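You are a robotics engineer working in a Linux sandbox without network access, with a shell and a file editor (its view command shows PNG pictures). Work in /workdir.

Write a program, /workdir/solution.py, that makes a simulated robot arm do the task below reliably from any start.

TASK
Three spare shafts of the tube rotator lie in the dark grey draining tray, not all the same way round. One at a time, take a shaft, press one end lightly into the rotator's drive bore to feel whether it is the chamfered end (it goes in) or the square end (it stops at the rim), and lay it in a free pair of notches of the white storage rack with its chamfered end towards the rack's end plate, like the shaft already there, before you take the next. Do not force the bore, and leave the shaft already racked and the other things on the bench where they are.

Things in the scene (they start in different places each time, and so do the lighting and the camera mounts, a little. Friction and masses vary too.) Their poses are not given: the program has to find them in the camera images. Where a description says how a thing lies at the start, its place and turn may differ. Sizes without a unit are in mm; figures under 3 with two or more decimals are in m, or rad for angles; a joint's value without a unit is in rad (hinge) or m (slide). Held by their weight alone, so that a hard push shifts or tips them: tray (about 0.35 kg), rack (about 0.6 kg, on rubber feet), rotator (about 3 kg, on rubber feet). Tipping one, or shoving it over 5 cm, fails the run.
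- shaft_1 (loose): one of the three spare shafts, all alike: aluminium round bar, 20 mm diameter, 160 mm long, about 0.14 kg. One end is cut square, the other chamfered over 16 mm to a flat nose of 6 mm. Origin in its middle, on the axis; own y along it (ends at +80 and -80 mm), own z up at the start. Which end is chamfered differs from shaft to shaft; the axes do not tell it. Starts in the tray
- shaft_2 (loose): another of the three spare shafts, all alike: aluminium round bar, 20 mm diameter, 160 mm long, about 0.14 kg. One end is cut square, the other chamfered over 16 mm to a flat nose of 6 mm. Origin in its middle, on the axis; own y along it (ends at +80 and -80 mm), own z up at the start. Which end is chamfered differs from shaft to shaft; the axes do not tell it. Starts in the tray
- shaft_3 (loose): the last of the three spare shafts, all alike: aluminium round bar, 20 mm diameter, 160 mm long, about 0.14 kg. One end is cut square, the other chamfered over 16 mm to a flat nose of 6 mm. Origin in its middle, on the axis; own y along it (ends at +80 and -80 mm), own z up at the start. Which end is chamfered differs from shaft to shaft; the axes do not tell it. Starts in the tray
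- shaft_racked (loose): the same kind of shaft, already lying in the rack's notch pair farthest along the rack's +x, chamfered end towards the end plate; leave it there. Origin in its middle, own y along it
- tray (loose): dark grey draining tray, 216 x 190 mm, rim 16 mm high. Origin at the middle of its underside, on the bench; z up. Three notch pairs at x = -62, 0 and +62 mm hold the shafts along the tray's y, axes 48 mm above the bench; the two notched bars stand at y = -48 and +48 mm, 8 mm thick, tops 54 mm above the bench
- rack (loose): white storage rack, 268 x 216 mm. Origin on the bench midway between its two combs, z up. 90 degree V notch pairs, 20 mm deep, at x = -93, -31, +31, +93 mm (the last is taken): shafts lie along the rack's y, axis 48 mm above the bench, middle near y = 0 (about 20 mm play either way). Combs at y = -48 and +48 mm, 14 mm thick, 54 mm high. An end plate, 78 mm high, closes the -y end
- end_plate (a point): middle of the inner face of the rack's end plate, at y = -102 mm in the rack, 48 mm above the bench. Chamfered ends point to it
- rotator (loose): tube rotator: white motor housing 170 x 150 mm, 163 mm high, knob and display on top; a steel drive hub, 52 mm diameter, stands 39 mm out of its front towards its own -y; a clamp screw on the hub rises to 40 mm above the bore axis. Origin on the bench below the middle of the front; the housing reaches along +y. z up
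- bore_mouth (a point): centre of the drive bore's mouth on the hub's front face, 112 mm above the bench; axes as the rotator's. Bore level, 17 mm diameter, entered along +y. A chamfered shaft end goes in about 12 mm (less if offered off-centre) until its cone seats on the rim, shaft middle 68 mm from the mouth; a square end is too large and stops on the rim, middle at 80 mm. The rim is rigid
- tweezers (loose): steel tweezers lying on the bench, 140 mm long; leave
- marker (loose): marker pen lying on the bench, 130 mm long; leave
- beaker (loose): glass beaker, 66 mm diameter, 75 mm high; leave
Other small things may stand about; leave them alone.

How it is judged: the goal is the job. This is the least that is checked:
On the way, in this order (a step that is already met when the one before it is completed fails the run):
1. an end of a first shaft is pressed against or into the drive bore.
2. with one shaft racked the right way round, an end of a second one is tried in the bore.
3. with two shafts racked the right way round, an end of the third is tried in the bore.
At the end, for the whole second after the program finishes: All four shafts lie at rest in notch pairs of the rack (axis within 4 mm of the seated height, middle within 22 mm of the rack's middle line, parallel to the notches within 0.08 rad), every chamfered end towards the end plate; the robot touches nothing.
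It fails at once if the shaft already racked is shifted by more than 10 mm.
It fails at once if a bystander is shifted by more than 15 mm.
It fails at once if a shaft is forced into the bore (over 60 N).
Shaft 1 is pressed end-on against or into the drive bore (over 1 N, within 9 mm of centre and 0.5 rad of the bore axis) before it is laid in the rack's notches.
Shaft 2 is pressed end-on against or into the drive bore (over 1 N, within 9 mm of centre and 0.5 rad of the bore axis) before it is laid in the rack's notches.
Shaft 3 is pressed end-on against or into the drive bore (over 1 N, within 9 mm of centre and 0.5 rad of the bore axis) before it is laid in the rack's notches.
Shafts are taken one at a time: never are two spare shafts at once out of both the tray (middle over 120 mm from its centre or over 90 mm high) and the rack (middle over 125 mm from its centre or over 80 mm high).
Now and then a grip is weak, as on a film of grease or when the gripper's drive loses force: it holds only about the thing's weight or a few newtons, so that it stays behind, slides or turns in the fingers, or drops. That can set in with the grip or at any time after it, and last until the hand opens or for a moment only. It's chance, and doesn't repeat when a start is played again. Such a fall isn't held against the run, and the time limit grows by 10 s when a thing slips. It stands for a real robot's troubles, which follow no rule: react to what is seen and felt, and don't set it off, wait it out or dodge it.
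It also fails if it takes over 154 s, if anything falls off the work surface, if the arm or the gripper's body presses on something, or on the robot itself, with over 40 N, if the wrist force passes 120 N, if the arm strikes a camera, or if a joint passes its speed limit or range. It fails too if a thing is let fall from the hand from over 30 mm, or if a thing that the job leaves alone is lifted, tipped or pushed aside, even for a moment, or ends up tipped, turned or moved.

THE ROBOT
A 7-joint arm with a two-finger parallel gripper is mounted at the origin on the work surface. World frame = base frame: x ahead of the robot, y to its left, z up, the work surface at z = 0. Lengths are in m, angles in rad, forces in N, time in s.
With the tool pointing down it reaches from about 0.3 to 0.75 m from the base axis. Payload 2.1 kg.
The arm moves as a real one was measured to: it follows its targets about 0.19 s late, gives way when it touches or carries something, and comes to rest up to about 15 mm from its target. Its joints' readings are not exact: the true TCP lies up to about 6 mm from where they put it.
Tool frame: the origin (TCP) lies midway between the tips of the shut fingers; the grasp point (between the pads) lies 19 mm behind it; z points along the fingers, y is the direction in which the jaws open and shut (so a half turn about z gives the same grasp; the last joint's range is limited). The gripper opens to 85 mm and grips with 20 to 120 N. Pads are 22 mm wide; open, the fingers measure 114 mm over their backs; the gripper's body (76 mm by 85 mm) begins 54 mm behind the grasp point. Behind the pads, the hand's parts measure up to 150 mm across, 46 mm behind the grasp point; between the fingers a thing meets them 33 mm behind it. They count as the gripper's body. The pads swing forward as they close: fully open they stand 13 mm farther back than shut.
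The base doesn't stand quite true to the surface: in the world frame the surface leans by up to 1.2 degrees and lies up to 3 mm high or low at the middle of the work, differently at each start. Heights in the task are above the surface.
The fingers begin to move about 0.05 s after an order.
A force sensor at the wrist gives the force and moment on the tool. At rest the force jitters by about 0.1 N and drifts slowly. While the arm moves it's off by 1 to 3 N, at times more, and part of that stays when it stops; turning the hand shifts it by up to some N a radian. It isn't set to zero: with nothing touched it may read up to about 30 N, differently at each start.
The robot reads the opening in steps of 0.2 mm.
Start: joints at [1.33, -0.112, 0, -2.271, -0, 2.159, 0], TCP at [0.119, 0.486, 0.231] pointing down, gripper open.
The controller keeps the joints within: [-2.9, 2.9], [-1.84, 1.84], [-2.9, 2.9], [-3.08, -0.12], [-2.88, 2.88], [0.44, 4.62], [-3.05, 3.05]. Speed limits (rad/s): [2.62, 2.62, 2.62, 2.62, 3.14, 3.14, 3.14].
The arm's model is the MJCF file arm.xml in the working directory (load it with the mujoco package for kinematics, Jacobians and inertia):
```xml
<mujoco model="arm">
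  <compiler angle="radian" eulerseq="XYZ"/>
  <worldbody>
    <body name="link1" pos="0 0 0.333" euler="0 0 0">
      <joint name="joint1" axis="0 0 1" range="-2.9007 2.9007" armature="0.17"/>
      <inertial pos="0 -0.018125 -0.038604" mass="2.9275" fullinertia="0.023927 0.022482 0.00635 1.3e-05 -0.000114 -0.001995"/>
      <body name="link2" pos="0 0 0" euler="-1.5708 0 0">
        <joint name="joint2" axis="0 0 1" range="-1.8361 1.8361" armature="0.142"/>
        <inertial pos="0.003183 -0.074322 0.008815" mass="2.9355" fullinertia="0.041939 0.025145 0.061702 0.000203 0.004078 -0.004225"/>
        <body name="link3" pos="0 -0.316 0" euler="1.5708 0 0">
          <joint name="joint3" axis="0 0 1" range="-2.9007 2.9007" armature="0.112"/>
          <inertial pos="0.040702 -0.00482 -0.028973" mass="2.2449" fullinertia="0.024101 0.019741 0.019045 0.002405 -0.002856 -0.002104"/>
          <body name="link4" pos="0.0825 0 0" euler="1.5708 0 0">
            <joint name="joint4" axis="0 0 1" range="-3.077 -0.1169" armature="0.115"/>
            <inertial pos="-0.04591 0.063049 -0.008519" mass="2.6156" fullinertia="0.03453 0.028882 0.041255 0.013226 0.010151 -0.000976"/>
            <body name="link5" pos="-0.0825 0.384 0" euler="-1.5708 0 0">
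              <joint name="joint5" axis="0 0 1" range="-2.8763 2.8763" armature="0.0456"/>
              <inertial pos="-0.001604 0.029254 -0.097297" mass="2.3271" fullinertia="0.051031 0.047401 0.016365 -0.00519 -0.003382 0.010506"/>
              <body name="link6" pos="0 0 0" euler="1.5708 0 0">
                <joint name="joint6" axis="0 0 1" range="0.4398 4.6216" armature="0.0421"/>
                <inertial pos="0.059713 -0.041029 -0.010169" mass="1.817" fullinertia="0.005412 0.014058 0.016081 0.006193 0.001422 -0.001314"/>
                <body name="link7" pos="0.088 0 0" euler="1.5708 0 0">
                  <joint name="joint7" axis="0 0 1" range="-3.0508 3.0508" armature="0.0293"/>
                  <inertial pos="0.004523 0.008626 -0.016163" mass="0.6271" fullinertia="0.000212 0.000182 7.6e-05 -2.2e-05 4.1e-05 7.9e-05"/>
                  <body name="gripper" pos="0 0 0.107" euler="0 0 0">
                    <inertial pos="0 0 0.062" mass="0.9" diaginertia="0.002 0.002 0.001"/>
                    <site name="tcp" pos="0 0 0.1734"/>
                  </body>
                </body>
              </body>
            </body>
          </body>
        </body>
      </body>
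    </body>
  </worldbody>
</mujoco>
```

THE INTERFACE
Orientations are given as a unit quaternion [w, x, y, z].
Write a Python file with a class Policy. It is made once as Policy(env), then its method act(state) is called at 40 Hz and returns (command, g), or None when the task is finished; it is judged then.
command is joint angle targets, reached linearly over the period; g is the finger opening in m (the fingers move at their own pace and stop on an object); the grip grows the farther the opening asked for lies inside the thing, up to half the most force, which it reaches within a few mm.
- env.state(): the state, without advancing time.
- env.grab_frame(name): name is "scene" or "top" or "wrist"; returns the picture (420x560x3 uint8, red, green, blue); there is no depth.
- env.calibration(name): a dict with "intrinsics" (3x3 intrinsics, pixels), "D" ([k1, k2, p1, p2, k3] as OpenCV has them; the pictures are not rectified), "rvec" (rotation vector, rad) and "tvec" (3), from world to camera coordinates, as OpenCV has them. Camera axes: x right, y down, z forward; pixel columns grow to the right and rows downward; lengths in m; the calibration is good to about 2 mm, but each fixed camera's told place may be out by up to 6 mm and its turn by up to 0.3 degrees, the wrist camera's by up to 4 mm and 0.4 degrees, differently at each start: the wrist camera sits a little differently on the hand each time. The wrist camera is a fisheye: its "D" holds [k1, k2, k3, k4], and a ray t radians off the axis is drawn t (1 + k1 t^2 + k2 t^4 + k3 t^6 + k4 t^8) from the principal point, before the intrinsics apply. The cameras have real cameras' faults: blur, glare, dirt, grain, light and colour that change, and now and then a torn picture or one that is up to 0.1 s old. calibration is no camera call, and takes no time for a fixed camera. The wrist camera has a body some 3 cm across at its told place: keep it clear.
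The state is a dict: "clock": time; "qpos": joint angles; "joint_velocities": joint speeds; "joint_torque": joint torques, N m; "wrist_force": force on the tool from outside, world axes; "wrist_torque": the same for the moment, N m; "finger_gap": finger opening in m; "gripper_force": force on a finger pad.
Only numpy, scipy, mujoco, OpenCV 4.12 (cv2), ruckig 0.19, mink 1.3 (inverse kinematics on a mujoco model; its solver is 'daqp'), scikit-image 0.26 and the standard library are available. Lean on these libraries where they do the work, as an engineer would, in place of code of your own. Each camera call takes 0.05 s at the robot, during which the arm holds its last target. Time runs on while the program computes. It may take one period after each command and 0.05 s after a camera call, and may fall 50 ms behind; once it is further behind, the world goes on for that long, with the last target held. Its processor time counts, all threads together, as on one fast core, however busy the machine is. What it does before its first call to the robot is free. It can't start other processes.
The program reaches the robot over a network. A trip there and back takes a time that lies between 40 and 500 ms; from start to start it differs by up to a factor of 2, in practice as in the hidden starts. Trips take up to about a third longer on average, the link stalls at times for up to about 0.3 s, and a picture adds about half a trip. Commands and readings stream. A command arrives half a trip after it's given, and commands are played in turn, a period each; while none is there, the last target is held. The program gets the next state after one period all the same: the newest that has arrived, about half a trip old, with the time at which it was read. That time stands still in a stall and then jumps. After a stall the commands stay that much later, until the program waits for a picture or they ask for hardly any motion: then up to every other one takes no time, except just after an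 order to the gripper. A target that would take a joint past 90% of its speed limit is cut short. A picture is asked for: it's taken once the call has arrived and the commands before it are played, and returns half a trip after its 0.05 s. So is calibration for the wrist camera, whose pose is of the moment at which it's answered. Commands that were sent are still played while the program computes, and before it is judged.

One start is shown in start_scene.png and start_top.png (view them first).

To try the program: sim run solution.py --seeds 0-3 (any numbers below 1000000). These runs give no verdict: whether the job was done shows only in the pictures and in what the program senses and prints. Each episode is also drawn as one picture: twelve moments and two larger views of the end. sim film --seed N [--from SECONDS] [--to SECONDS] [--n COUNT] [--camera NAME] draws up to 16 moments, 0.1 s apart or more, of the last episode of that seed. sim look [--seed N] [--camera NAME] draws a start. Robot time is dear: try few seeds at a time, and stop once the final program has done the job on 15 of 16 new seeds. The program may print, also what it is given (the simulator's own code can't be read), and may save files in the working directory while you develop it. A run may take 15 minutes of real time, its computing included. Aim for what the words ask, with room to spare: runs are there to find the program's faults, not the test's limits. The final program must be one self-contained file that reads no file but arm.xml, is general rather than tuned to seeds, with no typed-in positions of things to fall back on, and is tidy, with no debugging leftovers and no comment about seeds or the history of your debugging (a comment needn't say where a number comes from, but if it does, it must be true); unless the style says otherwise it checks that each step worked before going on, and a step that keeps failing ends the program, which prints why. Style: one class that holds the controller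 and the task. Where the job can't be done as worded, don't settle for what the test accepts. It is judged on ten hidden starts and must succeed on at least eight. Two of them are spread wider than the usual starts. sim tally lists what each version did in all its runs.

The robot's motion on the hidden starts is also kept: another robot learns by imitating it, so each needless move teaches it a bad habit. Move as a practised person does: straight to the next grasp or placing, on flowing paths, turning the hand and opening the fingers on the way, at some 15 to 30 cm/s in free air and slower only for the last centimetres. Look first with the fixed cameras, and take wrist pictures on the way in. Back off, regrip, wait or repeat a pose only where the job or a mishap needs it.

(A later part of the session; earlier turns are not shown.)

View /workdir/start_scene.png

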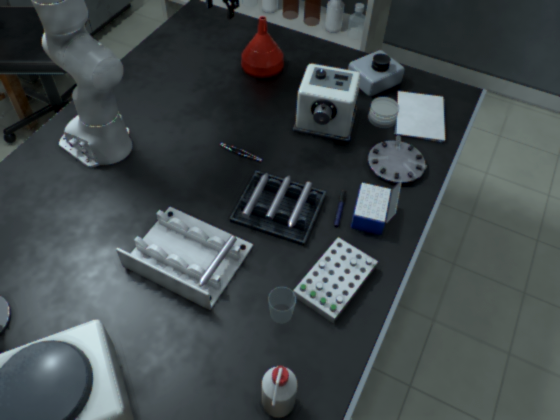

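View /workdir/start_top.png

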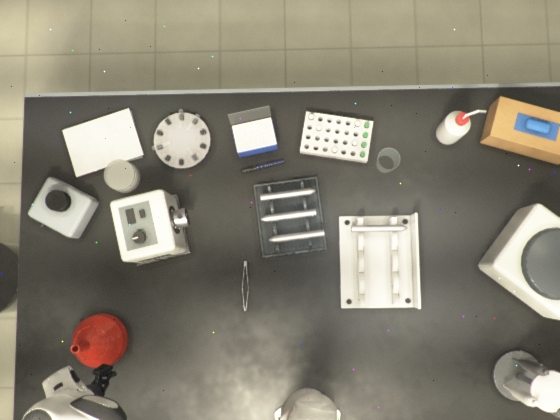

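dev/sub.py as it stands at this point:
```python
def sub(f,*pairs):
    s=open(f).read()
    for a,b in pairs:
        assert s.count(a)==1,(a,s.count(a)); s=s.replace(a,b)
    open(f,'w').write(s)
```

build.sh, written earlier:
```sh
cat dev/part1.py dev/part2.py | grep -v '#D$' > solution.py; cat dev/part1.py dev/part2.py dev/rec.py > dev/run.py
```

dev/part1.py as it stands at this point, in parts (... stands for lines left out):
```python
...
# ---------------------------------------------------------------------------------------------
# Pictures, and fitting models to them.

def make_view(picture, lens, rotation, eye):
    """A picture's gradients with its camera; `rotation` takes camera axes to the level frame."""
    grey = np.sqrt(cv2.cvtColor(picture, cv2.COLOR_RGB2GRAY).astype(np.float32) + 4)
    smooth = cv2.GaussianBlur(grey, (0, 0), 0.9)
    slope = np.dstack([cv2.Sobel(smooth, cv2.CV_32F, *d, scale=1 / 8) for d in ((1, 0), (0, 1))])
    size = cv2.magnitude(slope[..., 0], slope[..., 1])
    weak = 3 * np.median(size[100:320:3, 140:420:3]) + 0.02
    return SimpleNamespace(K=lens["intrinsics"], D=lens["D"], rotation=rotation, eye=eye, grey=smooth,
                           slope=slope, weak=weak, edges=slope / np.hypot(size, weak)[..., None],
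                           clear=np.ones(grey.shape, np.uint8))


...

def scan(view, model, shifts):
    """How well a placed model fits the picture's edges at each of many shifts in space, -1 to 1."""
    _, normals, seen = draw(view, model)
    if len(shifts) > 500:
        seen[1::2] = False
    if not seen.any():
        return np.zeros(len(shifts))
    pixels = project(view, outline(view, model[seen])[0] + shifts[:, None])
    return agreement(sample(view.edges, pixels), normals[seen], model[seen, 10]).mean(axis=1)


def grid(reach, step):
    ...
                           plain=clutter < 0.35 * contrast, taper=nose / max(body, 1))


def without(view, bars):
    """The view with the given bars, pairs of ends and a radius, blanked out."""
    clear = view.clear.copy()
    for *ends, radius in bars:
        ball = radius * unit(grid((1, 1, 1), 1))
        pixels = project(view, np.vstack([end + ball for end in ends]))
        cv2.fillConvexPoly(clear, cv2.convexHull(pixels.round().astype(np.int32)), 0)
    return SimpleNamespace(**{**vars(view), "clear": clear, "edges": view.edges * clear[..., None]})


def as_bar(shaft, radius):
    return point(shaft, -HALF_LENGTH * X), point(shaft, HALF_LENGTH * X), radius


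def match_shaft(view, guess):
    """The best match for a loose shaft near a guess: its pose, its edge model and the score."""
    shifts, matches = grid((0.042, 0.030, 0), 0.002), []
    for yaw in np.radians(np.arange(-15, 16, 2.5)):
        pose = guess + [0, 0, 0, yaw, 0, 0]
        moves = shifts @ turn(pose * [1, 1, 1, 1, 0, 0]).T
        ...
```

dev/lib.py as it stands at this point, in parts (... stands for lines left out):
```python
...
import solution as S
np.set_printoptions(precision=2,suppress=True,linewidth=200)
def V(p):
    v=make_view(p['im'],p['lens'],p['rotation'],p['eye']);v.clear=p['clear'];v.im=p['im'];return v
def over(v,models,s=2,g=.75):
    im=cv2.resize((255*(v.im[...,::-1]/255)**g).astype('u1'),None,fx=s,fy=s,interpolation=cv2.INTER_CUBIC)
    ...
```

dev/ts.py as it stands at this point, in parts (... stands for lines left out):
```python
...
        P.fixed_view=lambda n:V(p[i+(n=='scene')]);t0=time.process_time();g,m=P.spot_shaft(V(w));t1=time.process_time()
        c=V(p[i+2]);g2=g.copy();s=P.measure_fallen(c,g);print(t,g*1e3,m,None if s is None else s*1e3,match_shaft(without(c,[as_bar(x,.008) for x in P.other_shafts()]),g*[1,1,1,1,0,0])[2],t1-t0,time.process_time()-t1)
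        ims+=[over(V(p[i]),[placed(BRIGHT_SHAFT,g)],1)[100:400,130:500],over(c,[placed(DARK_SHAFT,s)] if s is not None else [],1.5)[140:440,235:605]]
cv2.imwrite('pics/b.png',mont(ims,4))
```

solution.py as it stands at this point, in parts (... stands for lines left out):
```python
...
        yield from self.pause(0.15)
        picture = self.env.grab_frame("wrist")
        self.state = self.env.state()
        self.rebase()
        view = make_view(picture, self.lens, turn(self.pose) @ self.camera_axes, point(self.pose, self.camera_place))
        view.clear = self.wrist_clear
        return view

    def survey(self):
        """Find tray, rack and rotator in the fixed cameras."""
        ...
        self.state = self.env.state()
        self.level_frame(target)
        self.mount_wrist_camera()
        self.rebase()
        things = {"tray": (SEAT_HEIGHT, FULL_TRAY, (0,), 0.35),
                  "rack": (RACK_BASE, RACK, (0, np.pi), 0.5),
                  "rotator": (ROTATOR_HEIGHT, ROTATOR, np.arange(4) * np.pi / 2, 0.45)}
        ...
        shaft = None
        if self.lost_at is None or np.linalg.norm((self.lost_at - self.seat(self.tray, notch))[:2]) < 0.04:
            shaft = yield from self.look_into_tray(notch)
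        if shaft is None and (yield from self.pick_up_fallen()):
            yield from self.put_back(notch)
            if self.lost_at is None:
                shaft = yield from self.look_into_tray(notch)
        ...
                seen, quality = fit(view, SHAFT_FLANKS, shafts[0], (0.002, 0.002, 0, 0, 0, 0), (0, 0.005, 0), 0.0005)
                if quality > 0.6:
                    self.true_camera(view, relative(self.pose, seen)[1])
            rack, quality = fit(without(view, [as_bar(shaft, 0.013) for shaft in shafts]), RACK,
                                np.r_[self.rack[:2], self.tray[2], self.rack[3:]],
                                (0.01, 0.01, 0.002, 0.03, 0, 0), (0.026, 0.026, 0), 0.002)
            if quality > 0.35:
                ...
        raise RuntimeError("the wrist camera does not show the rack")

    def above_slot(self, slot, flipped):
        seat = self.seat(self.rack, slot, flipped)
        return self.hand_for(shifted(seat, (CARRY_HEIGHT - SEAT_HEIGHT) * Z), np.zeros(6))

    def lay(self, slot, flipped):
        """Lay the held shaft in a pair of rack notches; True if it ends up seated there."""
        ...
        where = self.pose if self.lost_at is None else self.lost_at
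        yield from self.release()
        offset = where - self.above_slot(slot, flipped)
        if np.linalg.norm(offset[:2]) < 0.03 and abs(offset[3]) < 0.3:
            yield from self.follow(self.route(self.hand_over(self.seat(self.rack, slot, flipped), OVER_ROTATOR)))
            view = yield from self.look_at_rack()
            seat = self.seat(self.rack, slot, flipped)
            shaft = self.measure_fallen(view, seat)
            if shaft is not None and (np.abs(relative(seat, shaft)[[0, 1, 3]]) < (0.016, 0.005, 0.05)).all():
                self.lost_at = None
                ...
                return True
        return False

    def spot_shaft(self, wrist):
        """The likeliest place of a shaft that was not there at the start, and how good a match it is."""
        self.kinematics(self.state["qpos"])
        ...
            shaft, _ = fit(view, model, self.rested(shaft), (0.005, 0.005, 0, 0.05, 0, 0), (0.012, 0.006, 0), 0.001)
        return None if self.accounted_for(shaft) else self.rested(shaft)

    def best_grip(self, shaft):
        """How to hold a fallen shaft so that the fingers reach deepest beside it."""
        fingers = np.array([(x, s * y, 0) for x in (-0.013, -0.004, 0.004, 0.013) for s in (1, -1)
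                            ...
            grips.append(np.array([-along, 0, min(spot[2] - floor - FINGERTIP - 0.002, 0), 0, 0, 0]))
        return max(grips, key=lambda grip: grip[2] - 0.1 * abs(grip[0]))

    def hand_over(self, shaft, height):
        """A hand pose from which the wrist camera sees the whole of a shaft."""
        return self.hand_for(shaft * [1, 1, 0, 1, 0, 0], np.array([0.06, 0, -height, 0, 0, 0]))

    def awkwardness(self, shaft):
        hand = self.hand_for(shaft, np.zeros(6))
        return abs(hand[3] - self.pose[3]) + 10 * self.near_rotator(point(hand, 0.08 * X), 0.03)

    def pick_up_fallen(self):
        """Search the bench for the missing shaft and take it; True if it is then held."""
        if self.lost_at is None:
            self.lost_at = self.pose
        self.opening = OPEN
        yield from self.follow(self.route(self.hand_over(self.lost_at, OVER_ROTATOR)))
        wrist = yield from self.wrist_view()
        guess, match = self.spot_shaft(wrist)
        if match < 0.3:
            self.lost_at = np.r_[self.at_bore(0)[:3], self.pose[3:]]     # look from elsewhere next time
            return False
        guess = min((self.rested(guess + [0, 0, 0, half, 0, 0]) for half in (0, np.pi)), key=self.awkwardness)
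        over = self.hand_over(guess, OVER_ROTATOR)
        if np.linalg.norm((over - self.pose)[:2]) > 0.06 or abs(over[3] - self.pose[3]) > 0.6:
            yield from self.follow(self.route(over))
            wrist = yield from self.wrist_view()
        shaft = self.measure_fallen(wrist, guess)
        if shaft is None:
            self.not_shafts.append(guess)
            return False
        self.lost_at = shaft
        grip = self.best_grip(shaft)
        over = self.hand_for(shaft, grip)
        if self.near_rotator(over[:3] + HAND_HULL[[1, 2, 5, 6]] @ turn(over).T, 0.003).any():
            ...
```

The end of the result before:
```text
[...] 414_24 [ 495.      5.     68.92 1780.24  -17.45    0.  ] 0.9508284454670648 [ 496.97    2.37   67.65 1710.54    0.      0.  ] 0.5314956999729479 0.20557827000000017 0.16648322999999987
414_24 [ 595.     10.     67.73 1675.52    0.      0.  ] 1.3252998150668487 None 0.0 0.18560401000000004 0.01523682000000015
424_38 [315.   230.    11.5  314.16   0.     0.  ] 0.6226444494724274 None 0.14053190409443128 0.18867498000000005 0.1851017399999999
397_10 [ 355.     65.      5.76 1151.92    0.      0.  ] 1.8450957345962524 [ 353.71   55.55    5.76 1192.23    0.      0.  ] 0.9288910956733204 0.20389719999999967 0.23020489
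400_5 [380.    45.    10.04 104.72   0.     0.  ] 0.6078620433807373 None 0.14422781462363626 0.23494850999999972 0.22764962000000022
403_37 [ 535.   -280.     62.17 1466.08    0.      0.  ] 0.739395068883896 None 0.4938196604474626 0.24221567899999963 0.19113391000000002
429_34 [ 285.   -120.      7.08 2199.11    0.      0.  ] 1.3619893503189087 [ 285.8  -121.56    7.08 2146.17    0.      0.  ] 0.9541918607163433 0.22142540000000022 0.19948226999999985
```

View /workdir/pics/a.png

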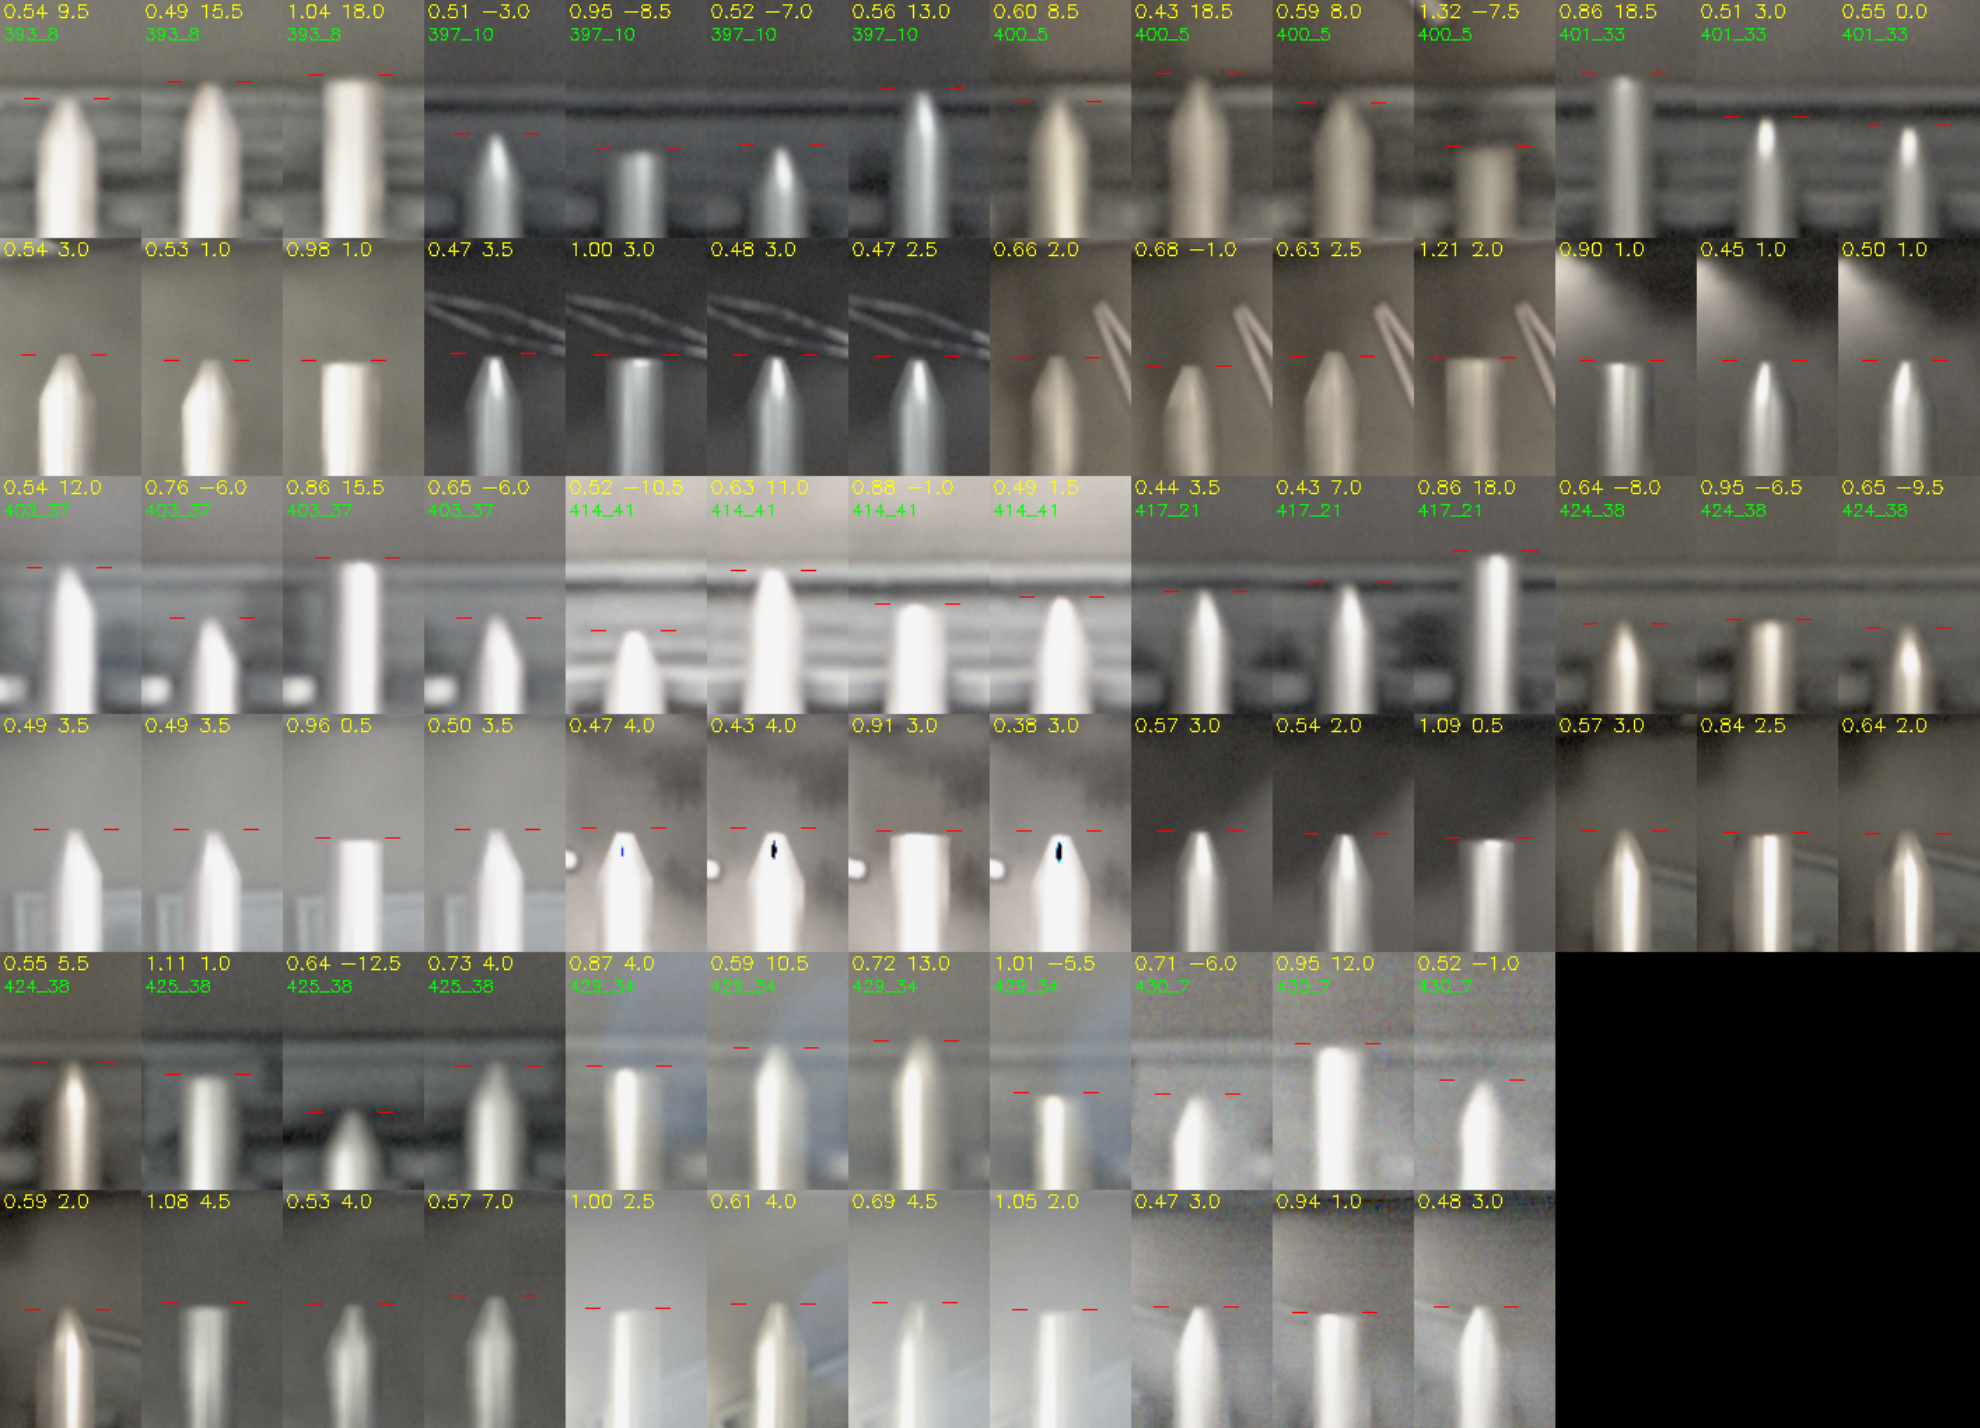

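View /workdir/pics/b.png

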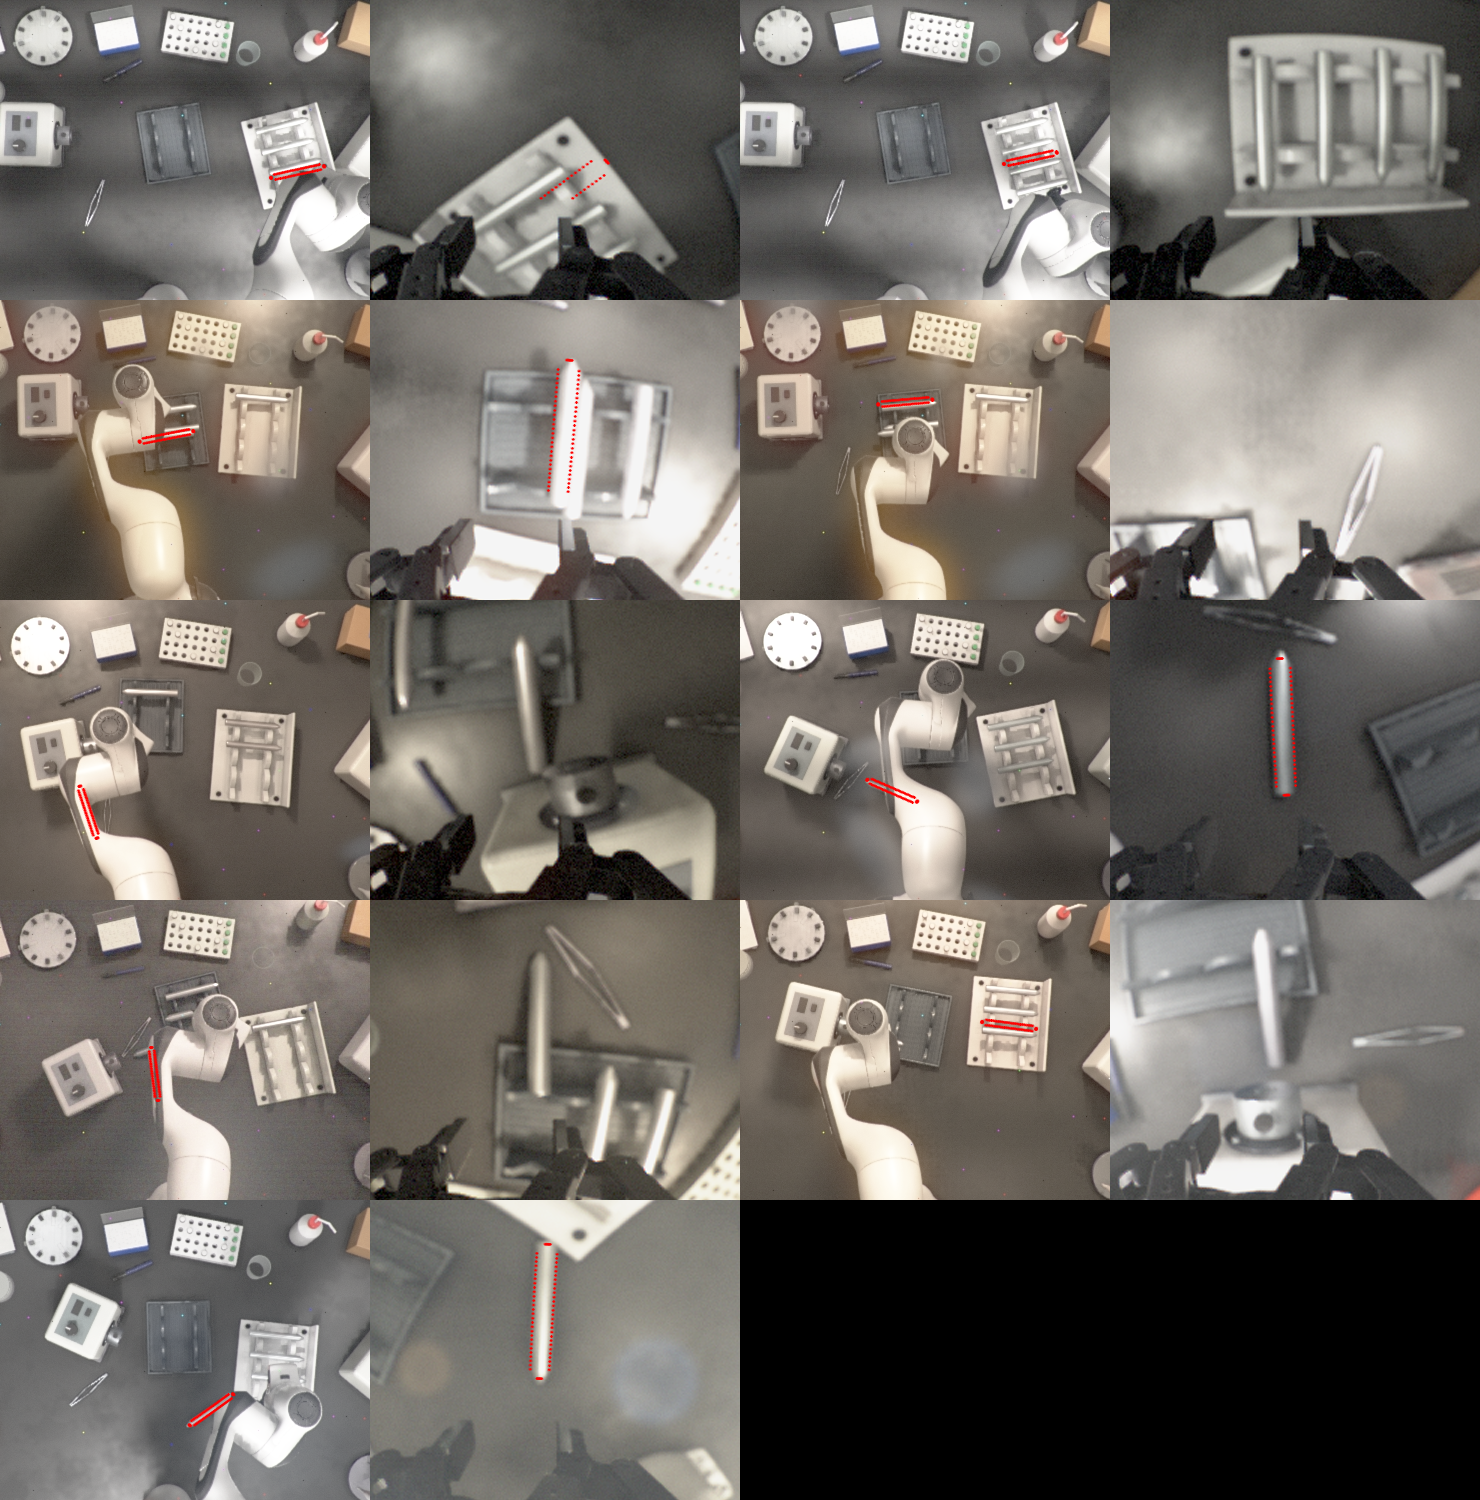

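```bash
cd /workdir; python - <<'E'
import sys;sys.path.insert(0,'dev')
from sub import sub
sub('dev/part1.py',
('''def make_view(picture, lens, rotation, eye):
    """A picture's gradients with its camera; `rotation` takes camera axes to the level frame."""
''','''def make_view(picture, lens, rotation, eye, clear=None):
    """A picture's gradients with its camera; `rotation` takes camera axes to the level frame, and
    `clear` marks the pixels that count."""
    clear = np.ones(picture.shape[:2], np.uint8) if clear is None else clear
'''),
('''slope=slope, weak=weak, edges=slope / np.hypot(size, weak)[..., None],
                           clear=np.ones(grey.shape, np.uint8))''','''slope=slope, weak=weak, clear=clear,
                           edges=slope * (clear / np.hypot(size, weak)).astype(np.float32)[..., None])'''),
('''    _, normals, seen = draw(view, model)
    if len(shifts) > 500:
        seen[1::2] = False
    if not seen.any():
        return np.zeros(len(shifts))
    pixels = project(view, outline(view, model[seen])[0] + shifts[:, None])
    return agreement(sample(view.edges, pixels), normals[seen], model[seen, 10]).mean(axis=1)
''','''    model = model[::2] if len(shifts) > 500 else model
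    pixels = project(view, outline(view, model)[0] + shifts[:, None])
    return agreement(sample(view.edges, pixels), draw(view, model)[1], model[:, 10]).mean(axis=1)
'''),
('''def without(view, bars):
    """The view with the given bars, pairs of ends and a radius, blanked out."""
    clear = view.clear.copy()
    for *ends, radius in bars:
        ball = radius * unit(grid((1, 1, 1), 1))
        pixels = project(view, np.vstack([end + ball for end in ends]))
''','''def without(view, shafts, radius):
    """The view with everything within `radius` of the given shafts' axes blanked out."""
    clear = view.clear.copy()
    for shaft in shafts:
        pixels = draw(view, placed(rod(-HALF_LENGTH * X, HALF_LENGTH * X, radius, 0), shaft))[0]
'''),
('''def as_bar(shaft, radius):
    return point(shaft, -HALF_LENGTH * X), point(shaft, HALF_LENGTH * X), radius


''',''),
('grid((0.042, 0.030, 0), 0.002), []','grid((0.030, 0.020, 0), 0.002), []'),('np.arange(-15, 16, 2.5)','np.arange(-9, 10, 3)'),
)
s=open('dev/part2.py').read()
a=s.index('    def spot_shaft');b=s.index('    def best_grip')
s=s[:a]+'''    def likely_places(self, views, earlier=()):
        """Where the views show something like a shaft that the `earlier` ones do not, best first."""
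        yaws, spectra = self.templates["shaft"]
        on_rack = (np.abs((BENCH - self.rack[:2]) @ turn(self.rack)[:2, :2]) < RACK_SIZE).all(axis=-1)

        def scores(view, height):
            score = plan_scores(without(view, self.other_shafts(), 0.008), spectra, height)
            return np.where(on_rack, np.abs(score), np.maximum(score, 0))

        places = []
        for height in self.tray[2] + np.array([0.012, 0.035, 0.058]):
            before = [widen(scores(view, height)) for view in earlier] or [0] * len(views)
            score = sum(widen(np.maximum(scores(view, height) - then, 0)) for view, then in zip(views, before))
            for place, match in best_places(score, yaws, 5):
                shaft = self.rested(place)
                if abs(shaft[2] - height) < 0.03 and not self.accounted_for(shaft):
                    places.append((match, shaft))
        return [shaft for _, shaft in sorted(places, key=lambda place: -place[0])]

    def measure_fallen(self, view, guess):
        """The pose of a shaft that lies near a guess, and how well the picture bears it out."""
        view = without(view, self.other_shafts(), 0.008)
        shaft, model, match = match_shaft(view, guess)
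        for _ in range(2):
            shaft, _ = fit(view, model, self.rested(shaft), (0.005, 0.005, 0, 0.05, 0, 0), (0.012, 0.006, 0), 0.001)
        print('%.1f closer' % self.state['clock'], shaft, match, model[0, 10], self.accounted_for(shaft))  #D
        return self.rested(shaft), 0 if self.accounted_for(shaft) else match

    def spot_nearby(self, view):
        """The shaft as a wrist picture shows it beyond doubt, or None."""
        guesses = [guess for guess in self.likely_places([view]) if np.linalg.norm((guess - self.pose)[:2]) < 0.25]
        shaft, match = max((self.measure_fallen(view, guess) for guess in guesses[:4]),
                           key=lambda found: found[1], default=(None, 0))
        return shaft if match > 0.65 else None

    def spot_from_afar(self):
        """Draw the arm out of the fixed cameras' way and see what is new on the bench."""
        yield from self.follow(self.route(self.home))
        views = [self.fixed_view(name) for name in ("top", "scene")]
        for view, first in zip(views, self.first_views):
            # The wrist camera has since measured the tray, which shows this camera's error.
            tray, _ = fit(first, FULL_TRAY, self.tray, (0.02, 0.02, 0, 0.05, 0, 0), (0.024, 0.024, 0))
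            view.eye = first.eye = first.eye + (self.tray - tray)[:3]
        places = self.likely_places(views, self.first_views)
        print('afar', places[:3])  #D
        if not places:
            raise RuntimeError("a shaft has fallen where the cameras do not show it")
        return places[0]

'''+s[b:]
a=s.index('    def pick_up_fallen');b=s.index('        grip = self.best_grip(shaft)')
s=s[:a]+'''    def pick_up_fallen(self):
        """Look for the missing shaft, first where it was lost, and take it; True if it is then held."""
        self.opening = OPEN
        yield from self.follow(self.route(self.hand_over(self.lost_at)))
        view = yield from self.wrist_view()
        guess = self.spot_nearby(view)
        if guess is None:
            guess = yield from self.spot_from_afar()
        guess = min((self.rested(guess + [0, 0, 0, half, 0, 0]) for half in (0, np.pi)), key=self.awkwardness)
        over = self.hand_over(guess)
        if np.linalg.norm((over - self.pose)[:2]) > 0.04 or abs(over[3] - self.pose[3]) > 0.5:
            yield from self.follow(self.route(over))
            view = yield from self.wrist_view()
        shaft, match = self.measure_fallen(view, guess)
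        self.lost_at = shaft
        if match < 0.42:
            self.not_shafts.append(guess)
            return False
'''+s[b:]
open('dev/part2.py','w').write(s)
sub('dev/part2.py',
('def hand_over(self, shaft, height):','def hand_over(self, shaft):'),('0.06, 0, -height, 0','0.06, 0, -OVER_ROTATOR, 0'),
('self.hand_over(self.seat(self.rack, slot, flipped), OVER_ROTATOR)','self.hand_over(seat)'),
('''            seat = self.seat(self.rack, slot, flipped)
            shaft = self.measure_fallen(view, seat)
            if shaft is not None and (np.abs(relative(seat, shaft)[[0, 1, 3]]) < (0.016, 0.005, 0.05)).all():''','''            shaft, match = self.measure_fallen(view, seat)
            if match > 0.3 and (np.abs(relative(seat, shaft)[[0, 1, 3]]) < (0.018, 0.005, 0.05)).all():'''),
('''abs(offset[3]) < 0.3:
''','''abs(offset[3]) < 0.3:
            seat = self.seat(self.rack, slot, flipped)
'''),
('fit(without(view, [as_bar(shaft, 0.013) for shaft in shafts]), RACK,\n                                np.r_[self.rack[:2], self.tray[2], self.rack[3:]],','fit(without(view, shafts, 0.013), RACK, np.r_[self.rack[:2], self.tray[2], self.rack[3:]],'),
('''        view = make_view(picture, self.lens, turn(self.pose) @ self.camera_axes, point(self.pose, self.camera_place))
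        view.clear = self.wrist_clear
        return view
''','''        return make_view(picture, self.lens, turn(self.pose) @ self.camera_axes,
                         point(self.pose, self.camera_place), self.wrist_clear)
'''),
('''        self.rebase()
        things''','''        self.rebase()
        self.home = self.pose
        things'''),
('''        if shaft is None and (yield from self.pick_up_fallen()):
''','''            self.lost_at = self.seat(self.tray, notch)
        if shaft is None and (yield from self.pick_up_fallen()):
'''),
)
sub('dev/lib.py',("v=make_view(p['im'],p['lens'],p['rotation'],p['eye']);v.clear=p['clear']","v=make_view(p['im'],p['lens'],p['rotation'],p['eye'],p['clear'])"))
E
sh dev/build.sh; cat > dev/ts.py <<'E'
from lib import *
ims=[]
for t,waiting,filled in [('425_38',[],[.093,.031,-.031]),('414_24',[0,.062],[.093]),('424_38',[.062],[.093,.031]),('397_10',[],[.093,.031,-.031]),('400_5',[0,.062],[.093]),('403_37',[],[.093,.031,-.031]),('429_34',[],[.093,.031,-.031])]:
    D=load(t);P=S.Policy(None);p=D['pics'];P.waiting=waiting;P.filled=filled
    for i in [i for i in range(3,len(p)) if p[i]['kind']=='top'][:2]:
      for w in(p[i-1],p[i+2]):
        P.tray,P.rack,P.rotator,P.state,P.pose=w['tray'],w['rack'],w['rotator'],w['st'],w['pose'];c=V(w);t0=time.process_time()
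        r=[P.measure_fallen(c,g) for g in P.likely_places([c]) if np.linalg.norm((g-P.pose)[:2])<.25][:4];r.sort(key=lambda a:-a[1])
        print(t,[(a[:2].round(2),round(float(m),2)) for a,m in r],time.process_time()-t0)
        im=over(c,[placed(DARK_SHAFT,r[0][0])] if r else [],1)[20:320,95:465].copy();cv2.putText(im,'%.2f'%(r[0][1] if r else 0),(5,20),0,.7,(0,255,0),2);ims.append(im)
cv2.imwrite('pics/b.png',mont(ims,5))
E
OMP_NUM_THREADS=1 python dev/ts.py
```

View /workdir/pics/b.png

```text
425_38 [(array([ 0.51, -0.46]), 0.73), (array([ 0.51, -0.46]), 0.69), (array([ 0.33, -0.44]), 0.62), (array([ 0.41, -0.48]), 0.59)] 0.28388313
425_38 [(array([ 0.31, -0.37]), 0.62), (array([ 0.36, -0.29]), 0.61), (array([ 0.36, -0.29]), 0.6), (array([ 0.31, -0.38]), 0.58)] 0.3148377600000001
425_38 [(array([ 0.46, -0.27]), 0.65), (array([ 0.36, -0.29]), 0.64), (array([ 0.36, -0.29]), 0.63), (array([ 0.36, -0.29]), 0.63)] 0.34653435999999993
425_38 [(array([ 0.58, -0.48]), 0.76), (array([ 0.34, -0.4 ]), 0.63), (array([ 0.32, -0.39]), 0.62), (array([ 0.32, -0.39]), 0.61)] 0.5134763790000001
414_24 [(array([0.74, 0.11]), 0.64)] 0.10765130000000012
414_24 [] 0.06530582000000029
414_24 [] 0.06749873000000006
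414_24 [] 0.07300808999999964
424_38 [(array([0.53, 0.13]), 0.74), (array([0.53, 0.13]), 0.74), (array([0.53, 0.13]), 0.73), (array([0.53, 0.13]), 0.73)] 0.24400566
424_38 [(array([0.53, 0.14]), 0.87), (array([0.53, 0.14]), 0.87), (array([0.53, 0.14]), 0.87), (array([0.53, 0.14]), 0.87)] 0.47929544999999996
397_10 [(array([0.35, 0.07]), 0.92), (array([0.35, 0.07]), 0.92), (array([0.35, 0.06]), 0.92), (array([0.37, 0.09]), 0.78)] 0.27732557999999985
397_10 [(array([0.35, 0.06]), 0.93), (array([0.35, 0.06]), 0.93), (array([0.35, 0.06]), 0.93), (array([0.35, 0.06]), 0.93)] 0.4551492100000001
400_5 [(array([0.46, 0.02]), 0.91), (array([0.46, 0.02]), 0.9), (array([0.46, 0.02]), 0.9), (array([0.46, 0.02]), 0.9)] 0.43731659
400_5 [(array([0.47, 0.03]), 0.93), (array([0.47, 0.03]), 0.92), (array([0.47, 0.03]), 0.92), (array([0.47, 0.02]), 0.92)] 0.5139058400000005
403_37 [(array([0.51, 0.13]), 0.79), (array([0.51, 0.15]), 0.78)] 0.1481629490000005
403_37 [(array([0.49, 0.11]), 0.92), (array([0.49, 0.1 ]), 0.92), (array([0.49, 0.1 ]), 0.92), (array([0.49, 0.1 ]), 0.91)] 0.55506382
429_34 [(array([ 0.36, -0.44]), 0.83), (array([ 0.36, -0.44]), 0.82), (array([ 0.46, -0.42]), 0.77), (array([ 0.46, -0.42]), 0.77)] 0.44590848000000083
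429_34 [(array([ 0.29, -0.12]), 0.95), (array([ 0.29, -0.12]), 0.95), (array([ 0.29, -0.12]), 0.95), (array([ 0.29, -0.12]), 0.95)] 0.24090427999999964
```

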